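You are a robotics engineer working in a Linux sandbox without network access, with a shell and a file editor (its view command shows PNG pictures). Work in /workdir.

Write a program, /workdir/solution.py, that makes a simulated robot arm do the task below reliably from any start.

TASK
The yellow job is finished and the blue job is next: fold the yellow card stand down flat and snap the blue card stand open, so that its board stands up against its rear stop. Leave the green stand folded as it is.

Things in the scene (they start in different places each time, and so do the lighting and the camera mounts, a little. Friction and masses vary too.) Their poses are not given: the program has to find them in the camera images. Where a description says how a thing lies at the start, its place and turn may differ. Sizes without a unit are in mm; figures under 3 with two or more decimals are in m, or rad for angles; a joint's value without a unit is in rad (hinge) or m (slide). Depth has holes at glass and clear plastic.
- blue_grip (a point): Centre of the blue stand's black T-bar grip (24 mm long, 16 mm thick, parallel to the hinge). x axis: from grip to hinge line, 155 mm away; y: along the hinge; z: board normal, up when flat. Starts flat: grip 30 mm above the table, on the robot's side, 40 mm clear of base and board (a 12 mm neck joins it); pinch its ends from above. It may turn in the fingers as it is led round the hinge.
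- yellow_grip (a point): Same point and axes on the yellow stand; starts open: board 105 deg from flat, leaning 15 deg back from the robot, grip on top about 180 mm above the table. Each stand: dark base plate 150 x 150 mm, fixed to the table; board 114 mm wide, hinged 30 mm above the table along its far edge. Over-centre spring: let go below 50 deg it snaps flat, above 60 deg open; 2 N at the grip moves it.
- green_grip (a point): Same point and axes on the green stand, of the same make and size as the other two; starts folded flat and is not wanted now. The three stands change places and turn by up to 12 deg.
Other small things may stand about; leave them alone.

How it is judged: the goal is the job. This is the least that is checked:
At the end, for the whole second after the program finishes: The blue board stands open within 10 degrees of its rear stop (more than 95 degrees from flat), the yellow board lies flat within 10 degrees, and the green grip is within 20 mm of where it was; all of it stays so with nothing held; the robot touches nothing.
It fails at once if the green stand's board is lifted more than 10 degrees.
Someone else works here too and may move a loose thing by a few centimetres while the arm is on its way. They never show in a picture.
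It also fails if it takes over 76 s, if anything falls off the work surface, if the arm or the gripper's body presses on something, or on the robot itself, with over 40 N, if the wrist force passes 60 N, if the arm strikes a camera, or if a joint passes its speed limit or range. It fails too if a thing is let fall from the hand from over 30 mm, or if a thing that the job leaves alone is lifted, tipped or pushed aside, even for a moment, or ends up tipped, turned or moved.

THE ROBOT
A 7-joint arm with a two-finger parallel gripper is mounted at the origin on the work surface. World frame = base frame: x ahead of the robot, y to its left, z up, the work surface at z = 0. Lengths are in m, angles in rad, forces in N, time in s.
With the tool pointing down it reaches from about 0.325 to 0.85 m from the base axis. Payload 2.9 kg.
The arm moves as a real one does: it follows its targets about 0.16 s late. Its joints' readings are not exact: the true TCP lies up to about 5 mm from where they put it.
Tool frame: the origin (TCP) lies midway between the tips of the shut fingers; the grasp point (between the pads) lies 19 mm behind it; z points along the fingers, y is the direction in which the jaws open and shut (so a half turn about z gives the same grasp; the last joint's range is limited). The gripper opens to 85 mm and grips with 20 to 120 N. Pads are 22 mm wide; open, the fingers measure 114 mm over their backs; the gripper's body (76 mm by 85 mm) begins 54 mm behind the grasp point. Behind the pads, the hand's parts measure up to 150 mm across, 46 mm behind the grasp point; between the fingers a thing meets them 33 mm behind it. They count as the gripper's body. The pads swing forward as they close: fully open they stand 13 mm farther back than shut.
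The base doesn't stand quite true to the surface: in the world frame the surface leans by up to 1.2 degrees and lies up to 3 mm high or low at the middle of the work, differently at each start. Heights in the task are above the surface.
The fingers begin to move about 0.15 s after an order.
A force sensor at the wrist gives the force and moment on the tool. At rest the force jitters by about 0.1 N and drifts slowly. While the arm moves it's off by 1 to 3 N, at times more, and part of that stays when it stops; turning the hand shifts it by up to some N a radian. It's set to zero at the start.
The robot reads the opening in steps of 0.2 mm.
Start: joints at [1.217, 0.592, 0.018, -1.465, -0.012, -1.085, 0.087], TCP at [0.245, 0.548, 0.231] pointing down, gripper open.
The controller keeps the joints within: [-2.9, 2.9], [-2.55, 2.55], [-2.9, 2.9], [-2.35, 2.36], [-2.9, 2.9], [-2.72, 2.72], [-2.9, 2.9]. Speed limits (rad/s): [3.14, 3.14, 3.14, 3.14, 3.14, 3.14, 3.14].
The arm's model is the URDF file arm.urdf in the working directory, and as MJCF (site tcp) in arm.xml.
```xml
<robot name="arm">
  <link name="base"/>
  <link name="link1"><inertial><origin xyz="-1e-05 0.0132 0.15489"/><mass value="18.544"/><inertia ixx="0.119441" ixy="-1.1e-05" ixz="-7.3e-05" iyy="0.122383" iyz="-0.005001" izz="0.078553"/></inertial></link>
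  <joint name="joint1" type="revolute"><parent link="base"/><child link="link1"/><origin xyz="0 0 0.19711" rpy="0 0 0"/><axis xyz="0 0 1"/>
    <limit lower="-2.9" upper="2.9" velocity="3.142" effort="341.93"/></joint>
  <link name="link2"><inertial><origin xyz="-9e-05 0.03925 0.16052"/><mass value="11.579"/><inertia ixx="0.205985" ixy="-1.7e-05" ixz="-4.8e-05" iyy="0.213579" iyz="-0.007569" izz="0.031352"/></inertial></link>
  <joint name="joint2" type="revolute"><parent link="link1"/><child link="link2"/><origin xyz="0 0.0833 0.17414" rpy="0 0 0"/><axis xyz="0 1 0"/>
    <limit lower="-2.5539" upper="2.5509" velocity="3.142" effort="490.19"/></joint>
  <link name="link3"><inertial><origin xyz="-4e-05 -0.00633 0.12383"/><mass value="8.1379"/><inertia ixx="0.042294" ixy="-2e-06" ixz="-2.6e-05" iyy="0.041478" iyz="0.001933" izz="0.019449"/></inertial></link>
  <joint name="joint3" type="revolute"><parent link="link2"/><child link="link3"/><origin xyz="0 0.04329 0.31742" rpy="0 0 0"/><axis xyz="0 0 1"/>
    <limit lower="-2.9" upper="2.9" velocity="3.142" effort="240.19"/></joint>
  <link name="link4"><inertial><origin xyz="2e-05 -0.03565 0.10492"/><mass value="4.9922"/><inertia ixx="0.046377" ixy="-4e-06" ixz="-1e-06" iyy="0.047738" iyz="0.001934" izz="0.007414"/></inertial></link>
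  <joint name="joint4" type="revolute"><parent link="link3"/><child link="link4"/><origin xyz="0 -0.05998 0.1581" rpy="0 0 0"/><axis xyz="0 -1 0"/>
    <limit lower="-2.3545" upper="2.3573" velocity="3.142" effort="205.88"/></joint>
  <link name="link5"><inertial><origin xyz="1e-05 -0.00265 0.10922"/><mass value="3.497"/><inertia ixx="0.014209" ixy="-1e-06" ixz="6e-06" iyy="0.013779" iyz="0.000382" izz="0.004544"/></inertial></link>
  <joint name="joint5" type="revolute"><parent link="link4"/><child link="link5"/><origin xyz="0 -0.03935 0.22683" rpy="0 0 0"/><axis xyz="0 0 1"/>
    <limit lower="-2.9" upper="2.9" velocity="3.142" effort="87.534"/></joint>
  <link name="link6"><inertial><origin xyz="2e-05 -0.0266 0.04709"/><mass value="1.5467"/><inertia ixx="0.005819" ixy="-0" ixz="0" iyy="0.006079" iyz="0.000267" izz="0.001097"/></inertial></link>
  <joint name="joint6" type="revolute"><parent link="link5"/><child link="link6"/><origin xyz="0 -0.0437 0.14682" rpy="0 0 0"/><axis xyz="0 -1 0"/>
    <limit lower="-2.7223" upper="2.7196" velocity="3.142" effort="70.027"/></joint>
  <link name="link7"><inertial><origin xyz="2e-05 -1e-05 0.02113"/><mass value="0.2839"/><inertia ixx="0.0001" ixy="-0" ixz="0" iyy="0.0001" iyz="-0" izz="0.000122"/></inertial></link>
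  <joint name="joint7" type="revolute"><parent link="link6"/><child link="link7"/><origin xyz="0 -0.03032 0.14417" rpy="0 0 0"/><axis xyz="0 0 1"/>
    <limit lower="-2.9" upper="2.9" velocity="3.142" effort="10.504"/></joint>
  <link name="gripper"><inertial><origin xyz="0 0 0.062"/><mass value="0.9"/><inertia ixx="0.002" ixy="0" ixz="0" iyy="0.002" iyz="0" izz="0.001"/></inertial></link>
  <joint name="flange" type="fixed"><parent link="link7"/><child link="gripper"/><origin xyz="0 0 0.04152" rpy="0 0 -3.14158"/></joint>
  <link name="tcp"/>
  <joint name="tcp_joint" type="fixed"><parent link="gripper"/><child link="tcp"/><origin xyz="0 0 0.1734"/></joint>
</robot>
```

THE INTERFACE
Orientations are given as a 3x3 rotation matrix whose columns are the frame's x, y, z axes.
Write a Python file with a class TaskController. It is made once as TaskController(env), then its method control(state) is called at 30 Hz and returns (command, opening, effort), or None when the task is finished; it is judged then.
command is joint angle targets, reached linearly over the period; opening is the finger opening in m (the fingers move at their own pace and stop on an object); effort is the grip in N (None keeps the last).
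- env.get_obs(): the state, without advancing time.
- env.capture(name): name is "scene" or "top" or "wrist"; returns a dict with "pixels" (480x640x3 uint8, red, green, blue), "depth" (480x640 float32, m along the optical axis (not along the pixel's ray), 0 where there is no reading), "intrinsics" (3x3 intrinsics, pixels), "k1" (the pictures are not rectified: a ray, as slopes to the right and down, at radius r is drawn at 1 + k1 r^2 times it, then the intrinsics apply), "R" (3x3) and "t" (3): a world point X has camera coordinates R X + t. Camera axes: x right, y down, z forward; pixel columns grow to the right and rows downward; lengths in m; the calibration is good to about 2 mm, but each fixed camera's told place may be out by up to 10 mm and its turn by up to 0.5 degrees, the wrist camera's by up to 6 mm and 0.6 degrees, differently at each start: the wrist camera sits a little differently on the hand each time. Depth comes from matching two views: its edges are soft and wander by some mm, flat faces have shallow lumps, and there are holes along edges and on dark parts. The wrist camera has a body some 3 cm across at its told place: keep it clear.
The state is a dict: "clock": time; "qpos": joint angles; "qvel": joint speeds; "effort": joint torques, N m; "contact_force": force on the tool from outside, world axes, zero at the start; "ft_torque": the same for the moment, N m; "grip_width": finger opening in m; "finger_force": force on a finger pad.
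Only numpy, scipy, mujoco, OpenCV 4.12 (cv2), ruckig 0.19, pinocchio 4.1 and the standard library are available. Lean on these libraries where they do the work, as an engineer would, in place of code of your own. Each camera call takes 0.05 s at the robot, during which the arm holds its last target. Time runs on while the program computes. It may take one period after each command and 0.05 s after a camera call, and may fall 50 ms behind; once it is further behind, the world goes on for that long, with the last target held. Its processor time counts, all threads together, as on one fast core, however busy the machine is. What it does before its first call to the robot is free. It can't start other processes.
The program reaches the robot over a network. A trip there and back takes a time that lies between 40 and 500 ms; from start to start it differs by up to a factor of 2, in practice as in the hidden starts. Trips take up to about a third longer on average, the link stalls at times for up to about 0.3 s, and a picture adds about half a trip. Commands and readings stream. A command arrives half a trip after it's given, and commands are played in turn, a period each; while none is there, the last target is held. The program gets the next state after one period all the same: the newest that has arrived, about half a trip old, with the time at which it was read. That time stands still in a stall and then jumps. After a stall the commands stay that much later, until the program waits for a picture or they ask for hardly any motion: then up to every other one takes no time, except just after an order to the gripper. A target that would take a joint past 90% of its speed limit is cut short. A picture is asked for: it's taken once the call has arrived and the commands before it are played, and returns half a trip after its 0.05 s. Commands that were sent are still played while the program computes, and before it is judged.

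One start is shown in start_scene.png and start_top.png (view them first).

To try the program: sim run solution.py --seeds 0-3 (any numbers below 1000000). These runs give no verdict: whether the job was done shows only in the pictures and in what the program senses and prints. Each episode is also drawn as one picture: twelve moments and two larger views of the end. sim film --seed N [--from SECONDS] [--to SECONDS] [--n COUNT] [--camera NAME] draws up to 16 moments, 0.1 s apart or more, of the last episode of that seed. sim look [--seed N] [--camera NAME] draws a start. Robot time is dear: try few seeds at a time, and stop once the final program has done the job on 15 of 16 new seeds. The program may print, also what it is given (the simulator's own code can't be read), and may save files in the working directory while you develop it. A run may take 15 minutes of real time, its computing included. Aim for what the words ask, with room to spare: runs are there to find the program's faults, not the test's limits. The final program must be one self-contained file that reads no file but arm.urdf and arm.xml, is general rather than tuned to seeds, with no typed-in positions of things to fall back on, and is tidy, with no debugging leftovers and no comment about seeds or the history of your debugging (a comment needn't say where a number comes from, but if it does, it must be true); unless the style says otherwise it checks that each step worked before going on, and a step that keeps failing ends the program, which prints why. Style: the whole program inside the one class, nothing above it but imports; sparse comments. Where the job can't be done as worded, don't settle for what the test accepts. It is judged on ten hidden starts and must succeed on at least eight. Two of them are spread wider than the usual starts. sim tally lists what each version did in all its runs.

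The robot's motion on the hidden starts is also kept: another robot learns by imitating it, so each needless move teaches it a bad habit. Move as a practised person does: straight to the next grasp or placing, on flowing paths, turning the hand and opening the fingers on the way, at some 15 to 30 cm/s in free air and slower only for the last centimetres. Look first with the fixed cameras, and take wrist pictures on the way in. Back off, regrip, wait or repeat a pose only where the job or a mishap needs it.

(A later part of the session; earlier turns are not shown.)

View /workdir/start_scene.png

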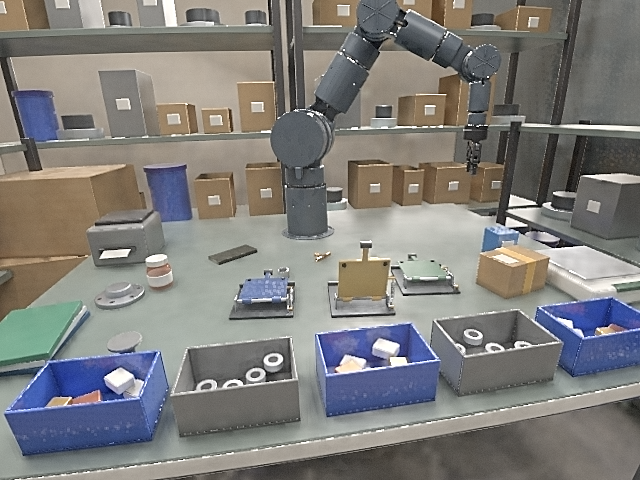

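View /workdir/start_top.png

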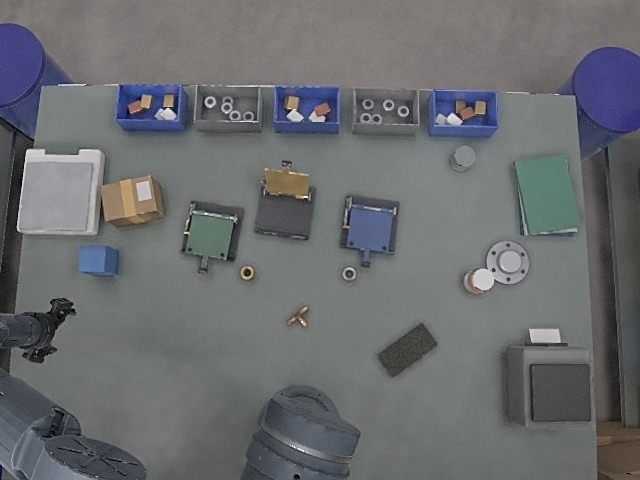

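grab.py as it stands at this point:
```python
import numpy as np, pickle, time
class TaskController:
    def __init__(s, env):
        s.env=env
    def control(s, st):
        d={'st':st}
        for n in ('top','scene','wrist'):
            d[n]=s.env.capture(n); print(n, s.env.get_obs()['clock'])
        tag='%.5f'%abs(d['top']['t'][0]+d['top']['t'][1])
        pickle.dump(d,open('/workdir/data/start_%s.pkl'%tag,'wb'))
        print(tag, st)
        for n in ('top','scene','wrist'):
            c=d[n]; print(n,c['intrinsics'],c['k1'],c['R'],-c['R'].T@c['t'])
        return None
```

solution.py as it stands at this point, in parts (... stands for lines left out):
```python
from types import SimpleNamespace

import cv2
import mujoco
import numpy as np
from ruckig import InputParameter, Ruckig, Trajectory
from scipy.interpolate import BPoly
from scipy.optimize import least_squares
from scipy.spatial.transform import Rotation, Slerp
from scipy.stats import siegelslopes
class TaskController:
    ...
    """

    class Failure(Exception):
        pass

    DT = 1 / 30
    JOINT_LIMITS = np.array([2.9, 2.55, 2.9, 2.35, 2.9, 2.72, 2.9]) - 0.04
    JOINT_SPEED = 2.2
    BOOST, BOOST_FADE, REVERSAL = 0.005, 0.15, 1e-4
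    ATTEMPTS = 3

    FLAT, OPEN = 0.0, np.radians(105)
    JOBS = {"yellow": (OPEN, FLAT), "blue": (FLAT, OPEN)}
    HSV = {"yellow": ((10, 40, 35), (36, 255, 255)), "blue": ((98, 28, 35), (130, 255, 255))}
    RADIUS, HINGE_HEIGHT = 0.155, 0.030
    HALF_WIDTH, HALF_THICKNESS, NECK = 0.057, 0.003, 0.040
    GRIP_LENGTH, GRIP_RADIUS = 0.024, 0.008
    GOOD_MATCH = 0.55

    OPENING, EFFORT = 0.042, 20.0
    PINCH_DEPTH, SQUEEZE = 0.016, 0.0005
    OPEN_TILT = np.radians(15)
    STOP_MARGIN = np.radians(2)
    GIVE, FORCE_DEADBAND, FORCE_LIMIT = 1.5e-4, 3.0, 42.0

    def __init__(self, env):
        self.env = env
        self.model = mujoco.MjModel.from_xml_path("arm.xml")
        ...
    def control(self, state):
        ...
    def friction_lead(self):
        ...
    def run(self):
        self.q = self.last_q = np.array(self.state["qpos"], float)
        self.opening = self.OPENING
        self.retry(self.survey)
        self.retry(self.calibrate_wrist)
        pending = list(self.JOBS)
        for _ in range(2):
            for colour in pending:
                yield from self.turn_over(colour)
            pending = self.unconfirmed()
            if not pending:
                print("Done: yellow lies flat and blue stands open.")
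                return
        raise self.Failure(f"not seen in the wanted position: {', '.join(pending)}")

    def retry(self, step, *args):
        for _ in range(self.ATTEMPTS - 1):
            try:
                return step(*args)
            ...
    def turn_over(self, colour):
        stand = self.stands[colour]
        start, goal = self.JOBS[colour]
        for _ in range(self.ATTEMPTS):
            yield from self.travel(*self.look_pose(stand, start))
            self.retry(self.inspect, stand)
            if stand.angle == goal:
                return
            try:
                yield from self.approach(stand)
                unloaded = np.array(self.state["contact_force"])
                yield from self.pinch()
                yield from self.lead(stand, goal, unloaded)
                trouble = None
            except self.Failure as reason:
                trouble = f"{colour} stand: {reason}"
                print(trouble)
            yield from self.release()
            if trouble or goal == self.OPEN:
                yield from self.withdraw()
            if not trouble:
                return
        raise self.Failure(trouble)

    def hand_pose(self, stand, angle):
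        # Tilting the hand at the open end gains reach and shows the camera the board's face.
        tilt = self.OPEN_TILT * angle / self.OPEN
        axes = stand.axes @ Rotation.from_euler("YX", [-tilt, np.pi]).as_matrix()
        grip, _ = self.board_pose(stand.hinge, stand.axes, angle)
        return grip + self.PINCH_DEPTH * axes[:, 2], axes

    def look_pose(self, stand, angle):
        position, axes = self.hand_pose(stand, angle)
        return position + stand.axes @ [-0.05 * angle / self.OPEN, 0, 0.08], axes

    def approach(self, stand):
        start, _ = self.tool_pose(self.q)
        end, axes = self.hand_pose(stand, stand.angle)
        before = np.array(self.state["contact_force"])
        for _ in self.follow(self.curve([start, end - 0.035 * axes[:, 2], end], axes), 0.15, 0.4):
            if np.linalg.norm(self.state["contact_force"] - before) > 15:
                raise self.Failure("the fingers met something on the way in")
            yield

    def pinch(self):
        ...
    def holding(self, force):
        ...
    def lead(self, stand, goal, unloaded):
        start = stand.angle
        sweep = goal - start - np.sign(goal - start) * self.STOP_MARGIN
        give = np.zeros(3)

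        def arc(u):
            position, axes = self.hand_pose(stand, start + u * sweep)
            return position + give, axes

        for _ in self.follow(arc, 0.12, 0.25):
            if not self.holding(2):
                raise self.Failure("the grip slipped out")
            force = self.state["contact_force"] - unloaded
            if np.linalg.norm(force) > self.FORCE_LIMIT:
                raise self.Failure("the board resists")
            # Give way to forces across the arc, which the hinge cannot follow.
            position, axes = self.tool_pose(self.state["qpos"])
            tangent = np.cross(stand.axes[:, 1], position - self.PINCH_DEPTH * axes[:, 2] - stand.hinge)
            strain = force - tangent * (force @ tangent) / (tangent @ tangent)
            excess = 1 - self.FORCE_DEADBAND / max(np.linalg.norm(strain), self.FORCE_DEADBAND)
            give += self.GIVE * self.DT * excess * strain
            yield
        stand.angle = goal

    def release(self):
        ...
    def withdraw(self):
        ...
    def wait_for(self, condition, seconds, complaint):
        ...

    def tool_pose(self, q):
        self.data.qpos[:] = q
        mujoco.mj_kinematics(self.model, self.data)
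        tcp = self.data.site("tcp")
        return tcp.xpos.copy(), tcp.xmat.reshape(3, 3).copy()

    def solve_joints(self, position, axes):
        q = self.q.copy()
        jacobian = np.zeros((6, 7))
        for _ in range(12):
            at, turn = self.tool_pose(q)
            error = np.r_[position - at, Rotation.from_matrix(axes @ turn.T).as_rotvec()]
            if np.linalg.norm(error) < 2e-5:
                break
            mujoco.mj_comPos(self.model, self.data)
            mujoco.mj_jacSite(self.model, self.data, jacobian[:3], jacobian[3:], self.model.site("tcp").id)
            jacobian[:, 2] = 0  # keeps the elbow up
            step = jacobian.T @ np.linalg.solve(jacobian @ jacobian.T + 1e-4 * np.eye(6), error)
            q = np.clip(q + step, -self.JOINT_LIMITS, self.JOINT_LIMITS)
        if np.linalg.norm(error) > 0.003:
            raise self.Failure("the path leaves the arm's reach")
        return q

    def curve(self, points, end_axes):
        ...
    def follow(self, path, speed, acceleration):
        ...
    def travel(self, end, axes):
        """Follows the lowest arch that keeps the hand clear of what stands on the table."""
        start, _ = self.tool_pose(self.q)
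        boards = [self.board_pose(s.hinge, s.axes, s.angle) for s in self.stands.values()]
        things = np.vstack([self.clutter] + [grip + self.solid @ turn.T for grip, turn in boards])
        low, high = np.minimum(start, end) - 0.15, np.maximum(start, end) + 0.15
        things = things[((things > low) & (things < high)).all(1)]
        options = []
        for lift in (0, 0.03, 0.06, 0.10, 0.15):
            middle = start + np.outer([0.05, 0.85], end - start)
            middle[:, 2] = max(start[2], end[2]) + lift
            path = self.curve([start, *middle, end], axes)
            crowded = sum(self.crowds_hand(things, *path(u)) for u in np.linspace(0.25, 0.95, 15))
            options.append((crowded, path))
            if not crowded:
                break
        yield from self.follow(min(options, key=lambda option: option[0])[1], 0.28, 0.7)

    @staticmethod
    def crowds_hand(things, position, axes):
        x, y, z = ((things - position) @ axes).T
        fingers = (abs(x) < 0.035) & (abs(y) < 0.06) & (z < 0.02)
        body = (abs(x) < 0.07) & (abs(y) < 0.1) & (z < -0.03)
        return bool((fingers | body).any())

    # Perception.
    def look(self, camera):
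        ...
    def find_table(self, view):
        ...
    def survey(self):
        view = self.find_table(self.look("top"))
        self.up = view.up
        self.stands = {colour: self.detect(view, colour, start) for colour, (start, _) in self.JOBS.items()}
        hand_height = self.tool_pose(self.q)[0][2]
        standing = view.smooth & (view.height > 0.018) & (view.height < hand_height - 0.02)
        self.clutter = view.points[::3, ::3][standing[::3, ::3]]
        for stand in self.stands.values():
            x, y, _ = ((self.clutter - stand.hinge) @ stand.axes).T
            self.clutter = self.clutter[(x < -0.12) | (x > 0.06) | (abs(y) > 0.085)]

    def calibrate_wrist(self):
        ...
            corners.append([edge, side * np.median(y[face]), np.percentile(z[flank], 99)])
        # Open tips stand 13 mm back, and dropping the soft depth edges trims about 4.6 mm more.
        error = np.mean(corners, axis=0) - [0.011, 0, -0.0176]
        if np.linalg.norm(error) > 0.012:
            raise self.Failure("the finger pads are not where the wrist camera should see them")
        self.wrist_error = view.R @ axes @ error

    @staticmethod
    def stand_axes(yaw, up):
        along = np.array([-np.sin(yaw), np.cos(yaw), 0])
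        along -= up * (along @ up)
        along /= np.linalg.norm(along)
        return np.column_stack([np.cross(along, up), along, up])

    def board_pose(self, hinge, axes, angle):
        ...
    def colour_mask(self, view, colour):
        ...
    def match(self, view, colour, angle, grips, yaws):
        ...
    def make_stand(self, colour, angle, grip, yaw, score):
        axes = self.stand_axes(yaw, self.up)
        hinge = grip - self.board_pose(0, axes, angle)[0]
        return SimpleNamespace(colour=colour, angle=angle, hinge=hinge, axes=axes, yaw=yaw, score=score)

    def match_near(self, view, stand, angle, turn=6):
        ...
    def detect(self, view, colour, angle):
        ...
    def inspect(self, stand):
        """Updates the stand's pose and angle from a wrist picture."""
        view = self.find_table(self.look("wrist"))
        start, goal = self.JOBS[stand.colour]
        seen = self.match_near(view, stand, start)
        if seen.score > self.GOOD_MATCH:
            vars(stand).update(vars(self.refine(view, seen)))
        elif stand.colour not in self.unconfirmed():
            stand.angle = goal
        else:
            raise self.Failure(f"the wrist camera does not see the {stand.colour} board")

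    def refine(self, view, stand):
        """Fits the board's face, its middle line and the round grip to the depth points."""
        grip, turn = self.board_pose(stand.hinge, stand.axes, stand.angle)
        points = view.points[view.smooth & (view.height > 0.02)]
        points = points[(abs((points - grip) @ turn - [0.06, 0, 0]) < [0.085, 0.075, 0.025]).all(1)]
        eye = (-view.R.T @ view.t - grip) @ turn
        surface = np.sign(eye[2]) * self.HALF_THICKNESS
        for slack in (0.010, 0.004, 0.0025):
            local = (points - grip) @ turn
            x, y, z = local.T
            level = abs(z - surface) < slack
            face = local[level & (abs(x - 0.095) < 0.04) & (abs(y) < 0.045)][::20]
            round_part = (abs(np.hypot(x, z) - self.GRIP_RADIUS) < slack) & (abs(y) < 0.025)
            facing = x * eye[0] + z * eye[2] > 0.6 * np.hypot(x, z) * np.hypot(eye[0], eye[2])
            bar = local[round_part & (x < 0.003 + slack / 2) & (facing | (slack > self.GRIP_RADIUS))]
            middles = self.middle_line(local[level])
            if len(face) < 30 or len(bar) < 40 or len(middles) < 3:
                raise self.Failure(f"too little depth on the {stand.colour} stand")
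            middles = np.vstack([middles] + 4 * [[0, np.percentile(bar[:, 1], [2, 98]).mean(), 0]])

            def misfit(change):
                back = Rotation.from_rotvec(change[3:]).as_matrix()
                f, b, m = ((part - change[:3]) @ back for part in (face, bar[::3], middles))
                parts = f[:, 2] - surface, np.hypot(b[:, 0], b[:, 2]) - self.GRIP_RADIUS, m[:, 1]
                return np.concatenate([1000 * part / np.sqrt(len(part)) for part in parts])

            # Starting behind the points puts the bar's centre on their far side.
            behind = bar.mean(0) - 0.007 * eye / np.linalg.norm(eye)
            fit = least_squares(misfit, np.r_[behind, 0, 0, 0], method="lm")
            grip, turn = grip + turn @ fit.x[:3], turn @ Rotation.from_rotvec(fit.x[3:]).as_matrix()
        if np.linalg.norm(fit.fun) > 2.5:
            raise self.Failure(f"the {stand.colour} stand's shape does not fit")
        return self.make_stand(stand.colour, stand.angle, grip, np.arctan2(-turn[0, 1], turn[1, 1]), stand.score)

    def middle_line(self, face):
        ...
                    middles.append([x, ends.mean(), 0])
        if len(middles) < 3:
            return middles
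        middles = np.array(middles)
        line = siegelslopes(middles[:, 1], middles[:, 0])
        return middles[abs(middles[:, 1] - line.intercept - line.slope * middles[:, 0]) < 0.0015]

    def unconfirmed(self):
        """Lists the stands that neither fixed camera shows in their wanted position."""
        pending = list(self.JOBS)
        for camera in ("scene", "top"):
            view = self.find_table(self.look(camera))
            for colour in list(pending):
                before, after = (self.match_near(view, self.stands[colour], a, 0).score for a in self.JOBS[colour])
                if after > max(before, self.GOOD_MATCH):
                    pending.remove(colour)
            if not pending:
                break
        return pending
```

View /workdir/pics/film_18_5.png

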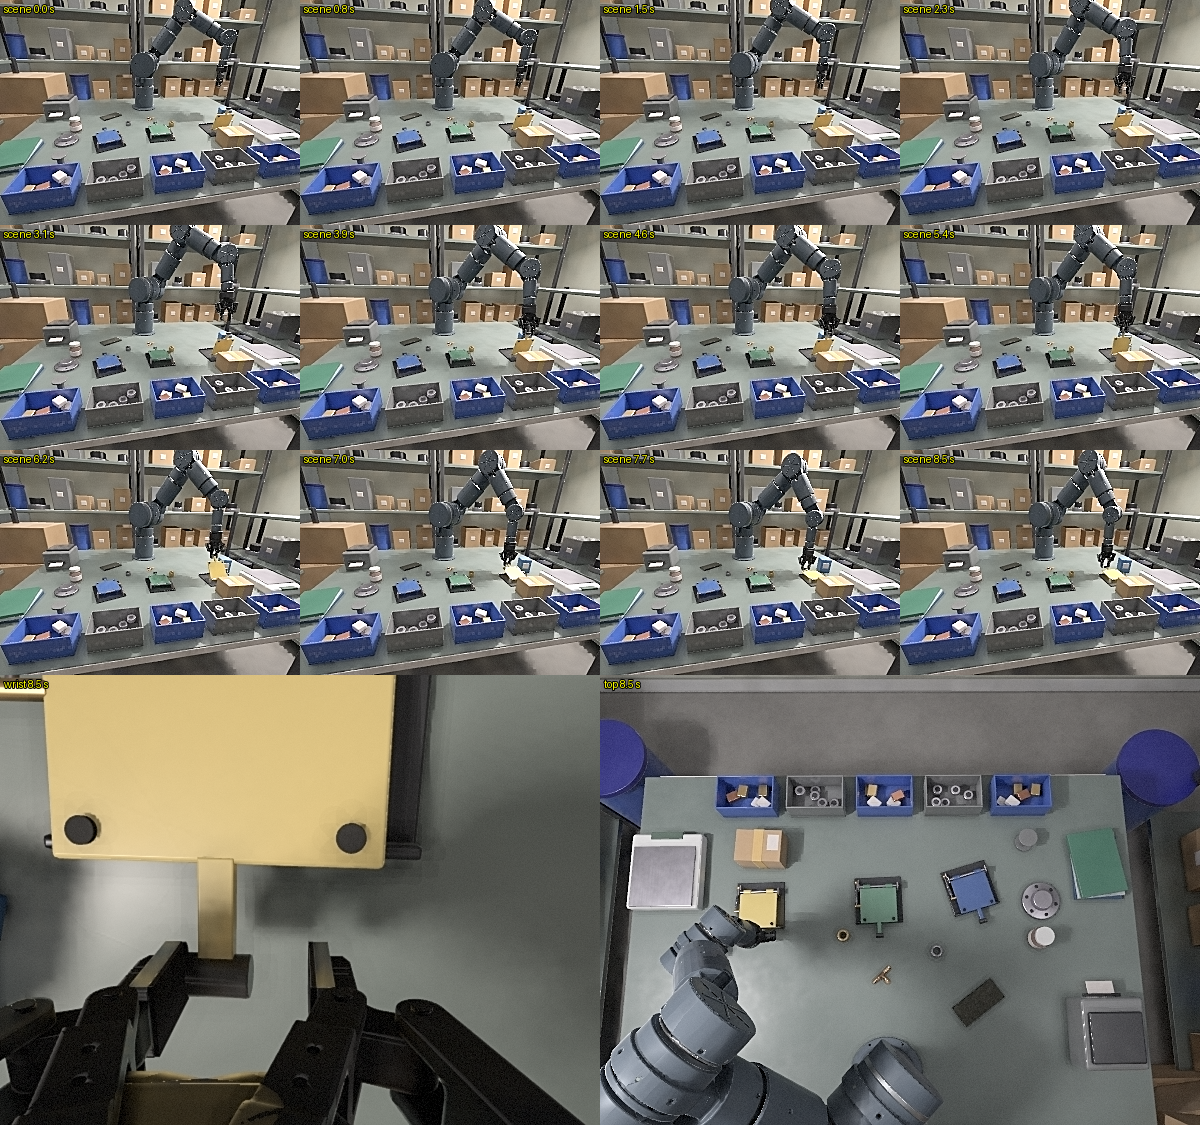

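```bash
cd /workdir; python3 - <<'E'
s=open('solution.py').read()
a=s.index('        start, _ = self.tool_pose(self.q)\n        boards');b=s.index("            crowded = sum")
s=s[:a]+'''        start, start_axes = self.tool_pose(self.q)
        boards = [self.board_pose(s.hinge, s.axes, s.angle) for s in self.stands.values()]
        things = np.vstack([self.clutter] + [grip + self.solid @ turn.T for grip, turn in boards])
        low, high = np.minimum(start, end) - 0.15, np.maximum(start, end) + 0.15
        things = things[((things > low) & (things < high)).all(1)]
        # Fingers that still straddle a grip must rise clear of it before they move sideways.
        straddling = any(np.linalg.norm(grip - start) < 0.04 for grip, _ in boards)
        leave = start - np.outer([0, 0.05, 0.09, 0.12] if straddling else [0], start_axes[:, 2])
        options = []
        for lift in (0, 0.04, 0.08, 0.14, 0.2):
            middle = start + np.outer([0.85] if straddling else [0.2, 0.85], end - start)
            middle[:, 2] = max(leave[-1, 2], end[2]) + lift
            path = self.curve([*leave, *middle, end], axes)
'''+s[b:]
open('solution.py','w').write(s)
t=open('tail.txt').read()
t=t.replace("            pickle.dump(","""            y=s.stands['yellow'];g=s.board_pose(y.hinge,y.axes,0)[0];lat=0;cl=9
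            for l in s.log:
                p,R=s.tool_pose(l[0]['qpos']);e=(g-p)@R
                if l[2]=='travel' and np.linalg.norm(e)<.05 and e[2]<.012:lat=max(lat,abs(e[1]))
                C=(s.clutter-p)@R
                for hx,hy,z in((.014,.036,0),(.02,.055,-.04),(.04,.075,-.06)):
                    cl=min(cl,np.linalg.norm(np.maximum(np.c_[abs(C[:,0])-hx,abs(C[:,1])-hy,C[:,2]-z],0),axis=1).min())
            print('leave drift %.1f mm, clutter gap %.0f mm, min ff %.0f'%(lat*1e3,cl*1e3,min([l[0]['finger_force'] for l in s.log if l[2]=='lead']+[99])))
            pickle.dump(""")
open('tail.txt','w').write(t)
E
cat solution.py tail.txt > dev.py; sim run dev.py --seeds 5-9
```

```text
seed 5: ran (18.9 s, 0.24 s of it while the program computed)
  peaks (forces smoothed over 0.04 s; joint_speed as a share of its limit): {'wrist_N': 29.14, 'joint_speed': 0.3}
  printed:
    yellow@105=1.00 blue@0=1.00 yellow hinge [552. 394.  31.] moved [-0.8  0.5  0.9] yaw 0.9 1.7 score 1.00
    blue hinge [ 602. -257.   20.] moved [-3.9  2.5  1.6] yaw 15.8 17.1 score 1.00
    yellow@105=0.08 yellow@0=0.92 blue@0=0.27 blue@105=1.00 Done: yellow lies flat and blue stands open.
    0.48172 travel@0.0 3N, approach@2.3 2N, pinch@3.8 1N, lead@4.3 30N, release@7.3 13N, travel@7.7 3N, approach@11.0 3N, pinch@12.4 2N, lead@12.9 20N, release@15.9 8N, withdraw@16.3 2N, @17.1 2N
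    leave drift 1.0 mm, clutter gap 0 mm, min ff 11
seed 6: ran (10.17 s, 0.11 s of it while the program computed)
  peaks (forces smoothed over 0.04 s; joint_speed as a share of its limit): {'wrist_N': 25.36, 'joint_speed': 0.2}
  printed:
    yellow@105=1.00 blue@0=1.00 yellow hinge [473. 211.  30.] moved [ 4.9  3.6 -3.3] yaw 9.5 10.9 score 1.00
    Stopped: the path leaves the arm's reach
    0.47234 travel@0.0 3N, approach@2.4 2N, pinch@4.2 7N, lead@4.6 27N, release@7.6 12N, travel@8.0 3N, @8.7 2N
    leave drift 3.1 mm, clutter gap 111 mm, min ff 11
seed 7: ran (18.69 s, 0.21 s of it while the program computed)
  peaks (forces smoothed over 0.04 s; joint_speed as a share of its limit): {'wrist_N': 21.74, 'joint_speed': 0.21}
  printed:
    yellow@105=1.00 blue@0=1.00 yellow hinge [559. -66.  26.] moved [-1.1  1.  -3.9] yaw 14.9 13.1 score 1.00
    blue hinge [ 596. -387.   23.] moved [-6.9  4.4 -3.1] yaw -18.0 -17.8 score 1.00
    yellow@105=0.04 yellow@0=1.00 blue@0=0.23 blue@105=1.00 Done: yellow lies flat and blue stands open.
    0.48561 travel@0.0 3N, approach@3.5 2N, pinch@5.0 1N, lead@5.4 22N, release@8.4 18N, travel@8.8 4N, approach@10.6 2N, pinch@11.9 10N, lead@12.6 22N, release@15.6 5N, withdraw@16.0 2N, @16.9 2N
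    leave drift 1.7 mm, clutter gap 0 mm, min ff 11
seed 8: ran (19.91 s, 0.23 s of it while the program computed)
  peaks (forces smoothed over 0.04 s; joint_speed as a share of its limit): {'wrist_N': 28.15, 'joint_speed': 0.24}
  printed:
    yellow@105=1.00 blue@0=1.00 yellow hinge [ 514. -267.   25.] moved [ 0.8  5.  -6.8] yaw -1.3 -0.0 score 1.00
    blue hinge [591. 225.  25.] moved [-5.8  4.4 -5.7] yaw 4.7 5.1 score 1.00
    yellow@105=0.00 yellow@0=1.00 blue@0=0.27 blue@105=1.00 Done: yellow lies flat and blue stands open.
    0.45449 travel@0.0 4N, approach@4.1 4N, pinch@5.7 3N, lead@6.1 24N, release@9.1 20N, travel@9.4 5N, approach@12.0 4N, pinch@13.5 11N, lead@13.9 29N, release@17.0 16N, withdraw@17.3 5N, @18.1 2N
    leave drift 2.4 mm, clutter gap 0 mm, min ff 6
seed 9: ran (18.32 s, 0.2 s of it while the program computed)
  peaks (forces smoothed over 0.04 s; joint_speed as a share of its limit): {'wrist_N': 21.15, 'joint_speed': 0.2}
  printed:
    yellow@105=0.96 blue@0=1.00 yellow hinge [546.  90.  23.] moved [-9.1 -3.4 -2.5] yaw 23.2 25.3 score 1.00
    blue hinge [ 592. -329.   26.] moved [-13.8  -3.4  -2.9] yaw 15.8 15.0 score 1.00
    yellow@105=0.15 yellow@0=1.00 blue@0=0.31 blue@105=1.00 Done: yellow lies flat and blue stands open.
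    0.51823 travel@0.0 2N, approach@3.0 2N, pinch@4.4 7N, lead@4.9 20N, release@7.9 15N, travel@8.2 2N, approach@10.5 2N, pinch@11.9 2N, lead@12.3 22N, release@15.3 13N, withdraw@15.7 3N, @16.6 1N
    leave drift 1.9 mm, clutter gap 0 mm, min ff 11
seed 5 drawn, picture: /workdir/pics/film_23_5.png
seed 6 drawn, picture: /workdir/pics/film_23_6.png
seed 7 drawn, picture: /workdir/pics/film_23_7.png
seed 8 drawn, picture: /workdir/pics/film_23_8.png
seed 9 drawn, picture: /workdir/pics/film_23_9.png
5 run
```

```bash
cd /workdir; python3 - <<'E'
s=open('solution.py').read()
s=s.replace("from types","from itertools import product\nfrom types",1)
s=s.replace("    JOINT_SPEED = 2.2\n","    JOINT_SPEED = 2.2\n    SHOULDER, WRIST_TO_TCP = np.array([0, 0, 0.371]), 0.359\n    SHORTEST_SPAN, LONGEST_SPAN = 0.37, 0.84\n")
a=s.index("    def hand_pose");b=s.index("    def look_pose")
s=s[:a]+'''    def hand_pose(self, stand, angle, tilt=None):
        if tilt is None:
            tilt = np.interp(angle, [self.FLAT, self.OPEN], stand.tilts)
        axes = stand.axes @ Rotation.from_euler("YX", [-tilt, np.pi]).as_matrix()
        grip, _ = self.board_pose(stand.hinge, stand.axes, angle)
        return grip + self.PINCH_DEPTH * axes[:, 2], axes

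    def choose_tilt(self, stand, angle, preferred):
        """The hand's tilt about the grip that is nearest the preferred one and well within reach."""
        for change in sorted(np.radians(np.arange(-24, 25, 2)), key=abs):
            if self.spare_reach(*self.hand_pose(stand, angle, preferred + change)) > 0.025:
                return preferred + change
        return preferred

'''+s[b:]
s=s.replace('''    def solve_joints''','''    def spare_reach(self, position, axes):
        span = np.linalg.norm(position - self.WRIST_TO_TCP * axes[:, 2] - self.SHOULDER)
        return min(span - self.SHORTEST_SPAN, self.LONGEST_SPAN - span)

    def solve_joints''')
a=s.index("        options = []");b=s.index("    @staticmethod\n    def crowds_hand")
s=s[:a]+'''        options = []
        for lift, bow in product((0, 0.04, 0.08, 0.14, 0.2), (1, 1.1, 1.25, 1.45, 1.7)):
            middle = bow * (start + np.outer([0.35, 0.8], end - start))
            middle[:, 2] = max(leave[-1, 2], end[2]) + lift
            path = self.curve([*leave, *middle, end], axes)
            poses = [path(u) for u in np.linspace(0.25, 0.95, 15)]
            cramped = min(self.spare_reach(*pose) for pose in poses) < 0
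            crowded = sum(self.crowds_hand(things, *pose) for pose in poses)
            options.append(((cramped, crowded), path))
            if not cramped and not crowded:
                break
        yield from self.follow(min(options, key=lambda option: option[0])[1], 0.28, 0.7)

'''+s[b:]
s=s.replace("Follows the lowest arch that keeps the hand clear of what stands on the table.","Follows the most direct arch that stays within reach and clear of what stands on the table.")
s=s.replace("[0, 0.05, 0.09, 0.12]","[0, 0.04, 0.075, 0.1]")
s=s.replace('''        return SimpleNamespace(colour=colour, angle=angle, hinge=hinge, axes=axes, yaw=yaw, score=score)
''','''        stand = SimpleNamespace(colour=colour, angle=angle, hinge=hinge, axes=axes, yaw=yaw, score=score)
        stand.tilts = self.choose_tilt(stand, self.FLAT, 0), self.choose_tilt(stand, self.OPEN, self.OPEN_TILT)
        return stand
''')
s=s.replace('''            self.clutter = self.clutter[(x < -0.12) | (x > 0.06) | (abs(y) > 0.085)]''','''            own = (x < 0.06) & (((x > -0.125) & (abs(y) < 0.085)) | ((x > -0.175) & (abs(y) < 0.022)))
            self.clutter = self.clutter[~own]''')
s=s.replace("    OPEN_TILT = np.radians(15)","    OPEN_TILT = np.radians(15)  # shows the wrist camera the open board's face")
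open('solution.py','w').write(s)
E
cat > kin.py <<'E'
# kinematic-only sweep over wide layouts
import numpy as np
from solution import TaskController as T
rng=np.random.default_rng(1);bad=0;W=[]
for n in range(120):
    c=T(None);c.up=np.array([0,0,1.]);c.clutter=np.zeros((0,3));c.q=np.array([1.217,.592,.018,-1.465,-.012,-1.085,.087])
    while True:
        H=np.c_[rng.uniform(.43,.74,2),rng.uniform(-.45,.45,2)]
        if abs(H[0,1]-H[1,1])>.2:break
    for (k,(a,_)),h in zip(c.JOBS.items(),H):
        yaw=rng.uniform(-.75,.75);g,_=c.board_pose(np.r_[h,.03],c.stand_axes(yaw,c.up),a);c.stands[k]=c.make_stand(k,a,g,yaw,1)
    Q=[]
    def go(g):
        c.state=dict(qpos=c.q,contact_force=np.zeros(3),finger_force=10,grip_width=.024)
        for _ in g:Q.append(c.q)
    try:
        for k,(a,b) in c.JOBS.items():
            s=c.stands[k];i=len(Q);go(c.travel(*c.look_pose(s,a)))
            if k=='blue':
                y=c.stands['yellow'];g=c.board_pose(y.hinge,y.axes,0)[0];E=np.array([(g-p)@R for p,R in map(c.tool_pose,Q[i:i+25])]);lat=abs(E[E[:,2]<.012,1]).max()
            go(c.approach(s));go(c.lead(s,b,np.zeros(3)))
        go(c.withdraw());W.append([abs(np.diff(Q,axis=0)).max()*30,len(Q)/30,lat*1e3,(abs(np.array(Q))-c.JOINT_LIMITS).max()])
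    except T.Failure as e:bad+=1;print(e,H,k,c.q)
print(bad,np.max(W,0))
E
python3 kin.py && cat solution.py tail.txt > dev.py && sim run dev.py --seeds 5-6
```

```text
0 [ 2.17495055e+00  1.71000000e+01  2.13950627e-01 -7.56782675e-03]
seed 5: ran (18.87 s, 0.14 s of it while the program computed)
  peaks (forces smoothed over 0.04 s; joint_speed as a share of its limit): {'wrist_N': 29.04, 'joint_speed': 0.36}
  printed:
    yellow@105=1.00 blue@0=1.00 yellow hinge [552. 394.  31.] moved [-0.8  0.4  1. ] yaw 0.9 1.6 score 1.00
    blue hinge [ 601. -257.   20.] moved [-4.   2.5  1.6] yaw 15.8 17.1 score 1.00
    yellow@105=0.08 yellow@0=0.92 blue@0=0.31 blue@105=1.00 Done: yellow lies flat and blue stands open.
    0.48172 travel@0.0 3N, approach@2.3 2N, pinch@3.8 1N, lead@4.3 30N, release@7.3 13N, travel@7.7 3N, approach@11.0 2N, pinch@12.4 4N, lead@12.8 20N, release@15.9 8N, withdraw@16.3 2N, @17.1 1N
    leave drift 1.3 mm, clutter gap 32 mm, min ff 11
seed 6: ran (18.89 s, 0.13 s of it while the program computed)
  peaks (forces smoothed over 0.04 s; joint_speed as a share of its limit): {'wrist_N': 26.31, 'joint_speed': 0.24}
  printed:
    yellow@105=1.00 blue@0=1.00 yellow hinge [473. 211.  30.] moved [ 4.8  3.6 -3.1] yaw 9.5 10.8 score 1.00
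    blue hinge [ 467. -349.   29.] moved [-1.6 11.5 -5.4] yaw -17.1 -14.4 score 1.00
    yellow@105=0.08 yellow@0=1.00 blue@0=0.27 blue@105=1.00 Done: yellow lies flat and blue stands open.
    0.47234 travel@0.0 3N, approach@2.4 2N, pinch@4.1 8N, lead@4.6 27N, release@7.6 9N, travel@8.0 3N, approach@10.7 4N, pinch@12.1 3N, lead@12.5 25N, release@15.6 14N, withdraw@16.1 4N, @17.0 3N
    leave drift 3.2 mm, clutter gap 58 mm, min ff 7
seed 5 drawn, picture: /workdir/pics/film_25_5.png
seed 6 drawn, picture: /workdir/pics/film_25_6.png
2 run
```

```bash
cd /workdir; python3 - <<'E'
s=open('solution.py').read()
a=s.index("        pending = list(self.JOBS)\n        for _ in range(2)");b=s.index("    def retry")
s=s[:a]+'''        pending = list(self.JOBS)
        for _ in range(2):
            for colour in pending:
                yield from self.turn_over(colour)
            seen = self.seen_angles()
            pending = [colour for colour, (start, _) in self.JOBS.items() if seen.get(colour) == start]
            if not pending:
                break
        unconfirmed = [colour for colour, (_, goal) in self.JOBS.items() if seen.get(colour) != goal]
        if unconfirmed:
            raise self.Failure(f"not seen in the wanted position: {', '.join(unconfirmed)}")
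        print("Done: yellow lies flat and blue stands open.")

'''+s[b:]
s=s.replace('''        for _ in range(self.ATTEMPTS):
            yield from self.travel''','''        stand.angle = start
        for _ in range(self.ATTEMPTS):
            yield from self.travel''')
s=s.replace('''            if stand.angle == goal:
                return
''','')
s=s.replace('''            if not trouble:
                return
        raise self.Failure(trouble)''','''            if not trouble or self.seen_angles().get(colour) == goal:
                stand.angle = goal
                return
        raise self.Failure(trouble)''')
s=s.replace('''            yield
        stand.angle = goal
''','''            yield
''')
a=s.index('        """Updates the stand');b=s.index("    def refine")
s=s[:a]+'''        """Updates the stand's pose from a wrist picture."""
        view = self.find_table(self.look("wrist"))
        seen = self.match_near(view, stand, stand.angle)
        if seen.score < self.GOOD_MATCH:
            raise self.Failure(f"the wrist camera does not see the {stand.colour} board")
        vars(stand).update(vars(self.refine(view, seen)))

'''+s[b:]
s=s[:s.index("    def unconfirmed")]+'''    def seen_angles(self):
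        """The stop at which the fixed cameras show each board; hidden boards are left out."""
        seen = {}
        for camera in ("scene", "top"):
            view = self.find_table(self.look(camera))
            for colour in self.stands.keys() - seen.keys():
                matches = [self.match_near(view, self.stands[colour], angle, 0) for angle in self.JOBS[colour]]
                best = max(matches, key=lambda stand: stand.score)
                if best.score > self.GOOD_MATCH:
                    seen[colour] = best.angle
            if len(seen) == len(self.stands):
                break
        return seen
'''
open('solution.py','w').write(s)
open('devF.py','w').write(s+open('tail.txt').read()+'''
B2=TaskController
class TaskController(B2):
    n=0;m=0
    def inspect(s,st):
        B2.inspect(s,st);s.n+=1
        if s.n==1:st.hinge=st.hinge+[0,0,.03]
    def holding(s,f):
        if s.n==3 and s.m==0 and s.tool_pose(s.state['qpos'])[0][2]>.15:s.m=1;return False
        return B2.holding(s,f)
''')
E
sim run devF.py --seeds 10; cat solution.py tail.txt > dev.py; sim run dev.py --seeds 11-13; cat solution.py | sed -n 1,270p
```

```text
seed 10: ran (23.85 s, 0.23 s of it while the program computed)
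  peaks (forces smoothed over 0.04 s; joint_speed as a share of its limit): {'wrist_N': 20.1, 'joint_speed': 0.21}
  printed:
    yellow@105=1.00 blue@0=1.00 yellow hinge [543.  69.  27.] moved [-1.4  1.3 -3.9] yaw 38.5 37.6 score 1.00
    yellow stand: the fingers did not close on the grip
    yellow@105=1.00 yellow@0=0.19 blue@0=1.00 blue@105=0.08 yellow hinge [543.  69.  27.] moved [ -0.1   0.  -30.1] yaw 37.6 37.5 score 1.00
    blue hinge [ 619. -142.   25.] moved [-4.8 -0.6 -1.9] yaw 16.4 16.5 score 1.00
    blue stand: the grip slipped out
    yellow@105=0.15 yellow@0=1.00 blue@0=0.23 blue@105=1.00 yellow@105=0.15 yellow@0=1.00 blue@0=0.23 blue@105=1.00 Done: yellow lies flat and blue stands open.
    0.44304 travel@0.0 3N, approach@3.1 1N, pinch@4.6 1N, release@7.1 1N, withdraw@7.4 1N, travel@8.3 2N, approach@9.3 2N, pinch@11.0 3N, lead@11.5 18N, release@14.5 13N, travel@15.0 3N, approach@16.5 2N, pinch@18.0 1N, lead@18.4 12N, release@20.6 22N, withdraw@21.0 3N, @21.8 1N
    leave drift 2.8 mm, clutter gap 77 mm, min ff 11
seed 10 drawn, picture: /workdir/pics/film_26_10.png
1 run
seed 11: ran (20.87 s, 0.2 s of it while the program computed)
  peaks (forces smoothed over 0.04 s; joint_speed as a share of its limit): {'wrist_N': 30.74, 'joint_speed': 0.23}
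  printed:
    yellow@105=0.96 blue@0=1.00 yellow hinge [ 534. -380.   25.] moved [11.1 -0.5 -5. ] yaw -30.7 -33.1 score 1.00
    blue hinge [559. 133.  22.] moved [ 5.5  2.6 -4.6] yaw -43.9 -43.8 score 1.00
    blue@0=0.27 blue@105=1.00 yellow@105=0.15 yellow@0=1.00 Done: yellow lies flat and blue stands open.
    0.49513 travel@0.0 4N, approach@4.5 3N, pinch@6.3 10N, lead@6.7 19N, release@9.7 4N, travel@10.1 2N, approach@12.8 2N, pinch@14.2 2N, lead@14.7 32N, release@17.7 18N, withdraw@18.2 3N, @19.0 2N
    leave drift 3.0 mm, clutter gap 46 mm, min ff 10
seed 12: ran (18.96 s, 0.2 s of it while the program computed)
  peaks (forces smoothed over 0.04 s; joint_speed as a share of its limit): {'wrist_N': 23.08, 'joint_speed': 0.27}
  printed:
    yellow@105=1.00 blue@0=1.00 yellow hinge [662.  92.  27.] moved [ 0.4 -5.8 -6.6] yaw -18.1 -17.5 score 1.00
    blue hinge [ 529. -307.   31.] moved [-7.4 -4.7 -2.4] yaw 4.0 5.2 score 1.00
    yellow@105=0.08 yellow@0=1.00 blue@0=0.31 blue@105=1.00 Done: yellow lies flat and blue stands open.
    0.48147 travel@0.0 3N, approach@3.2 2N, pinch@4.8 2N, lead@5.2 25N, release@8.2 16N, travel@8.7 4N, approach@11.2 2N, pinch@12.6 1N, lead@13.0 23N, release@16.1 9N, withdraw@16.4 2N, @17.2 1N
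    leave drift 2.0 mm, clutter gap 19 mm, min ff 8
seed 13: ran (18.82 s, 0.19 s of it while the program computed)
  peaks (forces smoothed over 0.04 s; joint_speed as a share of its limit): {'wrist_N': 30.06, 'joint_speed': 0.22}
  printed:
    yellow@105=1.00 blue@0=1.00 yellow hinge [559. -41.  26.] moved [ -9.3  -8.6 -10.9] yaw -16.8 -15.4 score 1.00
    blue hinge [ 620. -333.   24.] moved [-11.9  -0.5  -9.6] yaw -10.4 -7.5 score 1.00
    blue@0=0.27 blue@105=1.00 yellow@105=0.04 yellow@0=1.00 Done: yellow lies flat and blue stands open.
    0.50466 travel@0.0 2N, approach@3.4 2N, pinch@4.8 7N, lead@5.3 20N, release@8.3 8N, travel@8.7 3N, approach@10.7 2N, pinch@12.2 2N, lead@12.6 31N, release@15.6 20N, withdraw@16.1 3N, @17.0 2N
    leave drift 3.2 mm, clutter gap 66 mm, min ff 7
seed 11 drawn, picture: /workdir/pics/film_29_11.png
seed 12 drawn, picture: /workdir/pics/film_29_12.png
seed 13 drawn, picture: /workdir/pics/film_29_13.png
3 run
from itertools import product
from types import SimpleNamespace

import cv2
import mujoco
import numpy as np
from ruckig import InputParameter, Ruckig, Trajectory
from scipy.interpolate import BPoly
from scipy.optimize import least_squares
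from scipy.spatial.transform import Rotation, Slerp
from scipy.stats import siegelslopes


class TaskController:
    """Folds the yellow stand, then opens the blue one, leading each grip round its hinge.

    A stand is its hinge centre and its axes (x away from the robot, y along the hinge, z up).
    Board coordinates start at the grip: x to the hinge, y along it, z normal to the board.
    """

    class Failure(Exception):
        pass

    DT = 1 / 30
    JOINT_LIMITS = np.array([2.9, 2.55, 2.9, 2.35, 2.9, 2.72, 2.9]) - 0.04
    JOINT_SPEED = 2.2
    SHOULDER, WRIST_TO_TCP = np.array([0, 0, 0.371]), 0.359
    SHORTEST_SPAN, LONGEST_SPAN = 0.37, 0.84
    BOOST, BOOST_FADE, REVERSAL = 0.005, 0.15, 1e-4
    ATTEMPTS = 3

    FLAT, OPEN = 0.0, np.radians(105)
    JOBS = {"yellow": (OPEN, FLAT), "blue": (FLAT, OPEN)}
    HSV = {"yellow": ((10, 40, 35), (36, 255, 255)), "blue": ((98, 28, 35), (130, 255, 255))}
    RADIUS, HINGE_HEIGHT = 0.155, 0.030
    HALF_WIDTH, HALF_THICKNESS, NECK = 0.057, 0.003, 0.040
    GRIP_LENGTH, GRIP_RADIUS = 0.024, 0.008
    GOOD_MATCH = 0.55

    OPENING, EFFORT = 0.042, 20.0
    PINCH_DEPTH, SQUEEZE = 0.016, 0.0005
    OPEN_TILT = np.radians(15)  # shows the wrist camera the open board's face
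    STOP_MARGIN = np.radians(2)
    GIVE, FORCE_DEADBAND, FORCE_LIMIT = 1.5e-4, 3.0, 42.0

    def __init__(self, env):
        self.env = env
        self.model = mujoco.MjModel.from_xml_path("arm.xml")
        self.data = mujoco.MjData(self.model)
        self.rays = {}
        board = [(x, y, 0) for x in (0.047, 0.07, 0.095, 0.12, 0.14) for y in (-0.05, -0.02, 0.02, 0.05)]
        handle = [(x, 0, 0) for x in (0.01, 0.02, 0.03)] + [(0, y, 0) for y in (-0.006, 0, 0.006)]
        around = [(0, 0.024), (0.022, 0.02), (0.026, 0.035), (0.026, 0.05), (0.05, 0.067), (0.07, 0.067)]
        self.solid = np.array(board + handle)
        self.empty = np.array([(x, side * y, 0) for x, y in around for side in (-1, 1)])
        self.state = self.q = self.last_q = self.opening = None
        self.heading, self.boost = np.zeros(7), np.zeros(7)
        self.up = self.wrist_error = self.clutter = None
        self.stands = {}
        self.script = self.run()

    def control(self, state):
        self.state = state
        try:
            next(self.script)
        except StopIteration:
            return None
        except self.Failure as reason:
            print(f"Stopped: {reason}")
            return None
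        return self.q + self.friction_lead(), self.opening, self.EFFORT

    def friction_lead(self):
        """A brief lead on each joint that reverses, which would otherwise stick and bend the path."""
        heading = np.clip(self.heading + (self.q - self.last_q) / self.REVERSAL, -1, 1)
        self.boost = self.boost * np.exp(-self.DT / self.BOOST_FADE) + self.BOOST * (heading - self.heading)
        self.heading, self.last_q = heading, self.q
        return self.boost

    # The job. Each yield lasts one control period.

    def run(self):
        self.q = self.last_q = np.array(self.state["qpos"], float)
        self.opening = self.OPENING
        self.retry(self.survey)
        self.retry(self.calibrate_wrist)
        pending = list(self.JOBS)
        for _ in range(2):
            for colour in pending:
                yield from self.turn_over(colour)
            seen = self.seen_angles()
            pending = [colour for colour, (start, _) in self.JOBS.items() if seen.get(colour) == start]
            if not pending:
                break
        unconfirmed = [colour for colour, (_, goal) in self.JOBS.items() if seen.get(colour) != goal]
        if unconfirmed:
            raise self.Failure(f"not seen in the wanted position: {', '.join(unconfirmed)}")
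        print("Done: yellow lies flat and blue stands open.")

    def retry(self, step, *args):
        for _ in range(self.ATTEMPTS - 1):
            try:
                return step(*args)
            except self.Failure as reason:
                print(f"Looking again: {reason}")
        return step(*args)

    def turn_over(self, colour):
        stand = self.stands[colour]
        start, goal = self.JOBS[colour]
        stand.angle = start
        for _ in range(self.ATTEMPTS):
            yield from self.travel(*self.look_pose(stand, start))
            self.retry(self.inspect, stand)
            try:
                yield from self.approach(stand)
                unloaded = np.array(self.state["contact_force"])
                yield from self.pinch()
                yield from self.lead(stand, goal, unloaded)
                trouble = None
            except self.Failure as reason:
                trouble = f"{colour} stand: {reason}"
                print(trouble)
            yield from self.release()
            if trouble or goal == self.OPEN:
                yield from self.withdraw()
            if not trouble or self.seen_angles().get(colour) == goal:
                stand.angle = goal
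                return
        raise self.Failure(trouble)

    def hand_pose(self, stand, angle, tilt=None):
        if tilt is None:
            tilt = np.interp(angle, [self.FLAT, self.OPEN], stand.tilts)
        axes = stand.axes @ Rotation.from_euler("YX", [-tilt, np.pi]).as_matrix()
        grip, _ = self.board_pose(stand.hinge, stand.axes, angle)
        return grip + self.PINCH_DEPTH * axes[:, 2], axes

    def choose_tilt(self, stand, angle, preferred):
        """The hand's tilt about the grip that is nearest the preferred one and well within reach."""
        for change in sorted(np.radians(np.arange(-24, 25, 2)), key=abs):
            if self.spare_reach(*self.hand_pose(stand, angle, preferred + change)) > 0.025:
                return preferred + change
        return preferred

    def look_pose(self, stand, angle):
        position, axes = self.hand_pose(stand, angle)
        return position + stand.axes @ [-0.05 * angle / self.OPEN, 0, 0.08], axes

    def approach(self, stand):
        start, _ = self.tool_pose(self.q)
        end, axes = self.hand_pose(stand, stand.angle)
        before = np.array(self.state["contact_force"])
        for _ in self.follow(self.curve([start, end - 0.035 * axes[:, 2], end], axes), 0.15, 0.4):
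            if np.linalg.norm(self.state["contact_force"] - before) > 15:
                raise self.Failure("the fingers met something on the way in")
            yield

    def pinch(self):
        # A light pinch lets the grip turn and slide before it strains the hinge.
        self.opening = self.GRIP_LENGTH - self.SQUEEZE
        yield from self.wait_for(lambda: self.holding(6), 2.5, "the fingers did not close on the grip")

    def holding(self, force):
        return self.state["finger_force"] > force and abs(self.state["grip_width"] - self.GRIP_LENGTH) < 0.004

    def lead(self, stand, goal, unloaded):
        start = stand.angle
        sweep = goal - start - np.sign(goal - start) * self.STOP_MARGIN
        give = np.zeros(3)

        def arc(u):
            position, axes = self.hand_pose(stand, start + u * sweep)
            return position + give, axes

        for _ in self.follow(arc, 0.12, 0.25):
            if not self.holding(2):
                raise self.Failure("the grip slipped out")
            force = self.state["contact_force"] - unloaded
            if np.linalg.norm(force) > self.FORCE_LIMIT:
                raise self.Failure("the board resists")
            # Give way to forces across the arc, which the hinge cannot follow.
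            position, axes = self.tool_pose(self.state["qpos"])
            tangent = np.cross(stand.axes[:, 1], position - self.PINCH_DEPTH * axes[:, 2] - stand.hinge)
            strain = force - tangent * (force @ tangent) / (tangent @ tangent)
            excess = 1 - self.FORCE_DEADBAND / max(np.linalg.norm(strain), self.FORCE_DEADBAND)
            give += self.GIVE * self.DT * excess * strain
            yield

    def release(self):
        self.opening = self.OPENING
        yield from self.wait_for(lambda: self.state["grip_width"] > self.GRIP_LENGTH + 0.006, 2.5,
                                 "the fingers did not open")

    def withdraw(self):
        position, axes = self.tool_pose(self.q)
        yield from self.follow(self.curve([position, position - 0.07 * axes[:, 2]], axes), 0.2, 0.8)

    def wait_for(self, condition, seconds, complaint):
        for _ in range(round(seconds / self.DT)):
            yield
            if condition():
                return
        raise self.Failure(complaint)

    # Motion. A path maps 0..1 to a tool position and axes.

    def tool_pose(self, q):
        self.data.qpos[:] = q
        mujoco.mj_kinematics(self.model, self.data)
        tcp = self.data.site("tcp")
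        return tcp.xpos.copy(), tcp.xmat.reshape(3, 3).copy()

    def spare_reach(self, position, axes):
        span = np.linalg.norm(position - self.WRIST_TO_TCP * axes[:, 2] - self.SHOULDER)
        return min(span - self.SHORTEST_SPAN, self.LONGEST_SPAN - span)

    def solve_joints(self, position, axes):
        q = self.q.copy()
        jacobian = np.zeros((6, 7))
        for _ in range(12):
            at, turn = self.tool_pose(q)
            error = np.r_[position - at, Rotation.from_matrix(axes @ turn.T).as_rotvec()]
            if np.linalg.norm(error) < 2e-5:
                break
            mujoco.mj_comPos(self.model, self.data)
            mujoco.mj_jacSite(self.model, self.data, jacobian[:3], jacobian[3:], self.model.site("tcp").id)
            jacobian[:, 2] = 0  # keeps the elbow up
            step = jacobian.T @ np.linalg.solve(jacobian @ jacobian.T + 1e-4 * np.eye(6), error)
            q = np.clip(q + step, -self.JOINT_LIMITS, self.JOINT_LIMITS)
        if np.linalg.norm(error) > 0.003:
            raise self.Failure("the path leaves the arm's reach")
        return q

    def curve(self, points, end_axes):
        bezier = BPoly(np.array(points)[:, None], [0, 1])
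        turn = Slerp([0, 1], Rotation.from_matrix([self.tool_pose(self.q)[1], end_axes]))
        return lambda u: (bezier(u), turn(min(u * u * (3 - 2 * u), 1)).as_matrix())

    def follow(self, path, speed, acceleration):
        marks = np.linspace(0, 1, 60)
        steps = np.linalg.norm(np.diff([path(u)[0] for u in marks], axis=0), axis=1)
        distance = np.r_[0, np.cumsum(steps + 1e-5)]
        request, profile = InputParameter(1), Trajectory(1)
        request.target_position = [distance[-1]]
        request.max_velocity, request.max_acceleration = [speed], [acceleration]
        request.max_jerk = [5 * acceleration]
        Ruckig(1).calculate(request, profile)
        for t in np.linspace(0, profile.duration, int(profile.duration / self.DT) + 2)[1:]:
            target = self.solve_joints(*path(np.interp(profile.at_time(t)[0][0], distance, marks)))
            periods = int(np.abs(target - self.q).max() / (self.JOINT_SPEED * self.DT)) + 1
            for q in np.linspace(self.q, target, periods + 1)[1:]:
                self.q = q
                yield

    def travel(self, end, axes):
        """Follows the most direct arch that stays within reach and clear of what stands on the table."""
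        start, start_axes = self.tool_pose(self.q)
        boards = [self.board_pose(s.hinge, s.axes, s.angle) for s in self.stands.values()]
        things = np.vstack([self.clutter] + [grip + self.solid @ turn.T for grip, turn in boards])
        low, high = np.minimum(start, end) - 0.15, np.maximum(start, end) + 0.15
        things = things[((things > low) & (things < high)).all(1)]
        # Fingers that still straddle a grip must rise clear of it before they move sideways.
        straddling = any(np.linalg.norm(grip - start) < 0.04 for grip, _ in boards)
        leave = start - np.outer([0, 0.04, 0.075, 0.1] if straddling else [0], start_axes[:, 2])
        options = []
        for lift, bow in product((0, 0.04, 0.08, 0.14, 0.2), (1, 1.1, 1.25, 1.45, 1.7)):
            middle = bow * (start + np.outer([0.35, 0.8], end - start))
            middle[:, 2] = max(leave[-1, 2], end[2]) + lift
            path = self.curve([*leave, *middle, end], axes)
```

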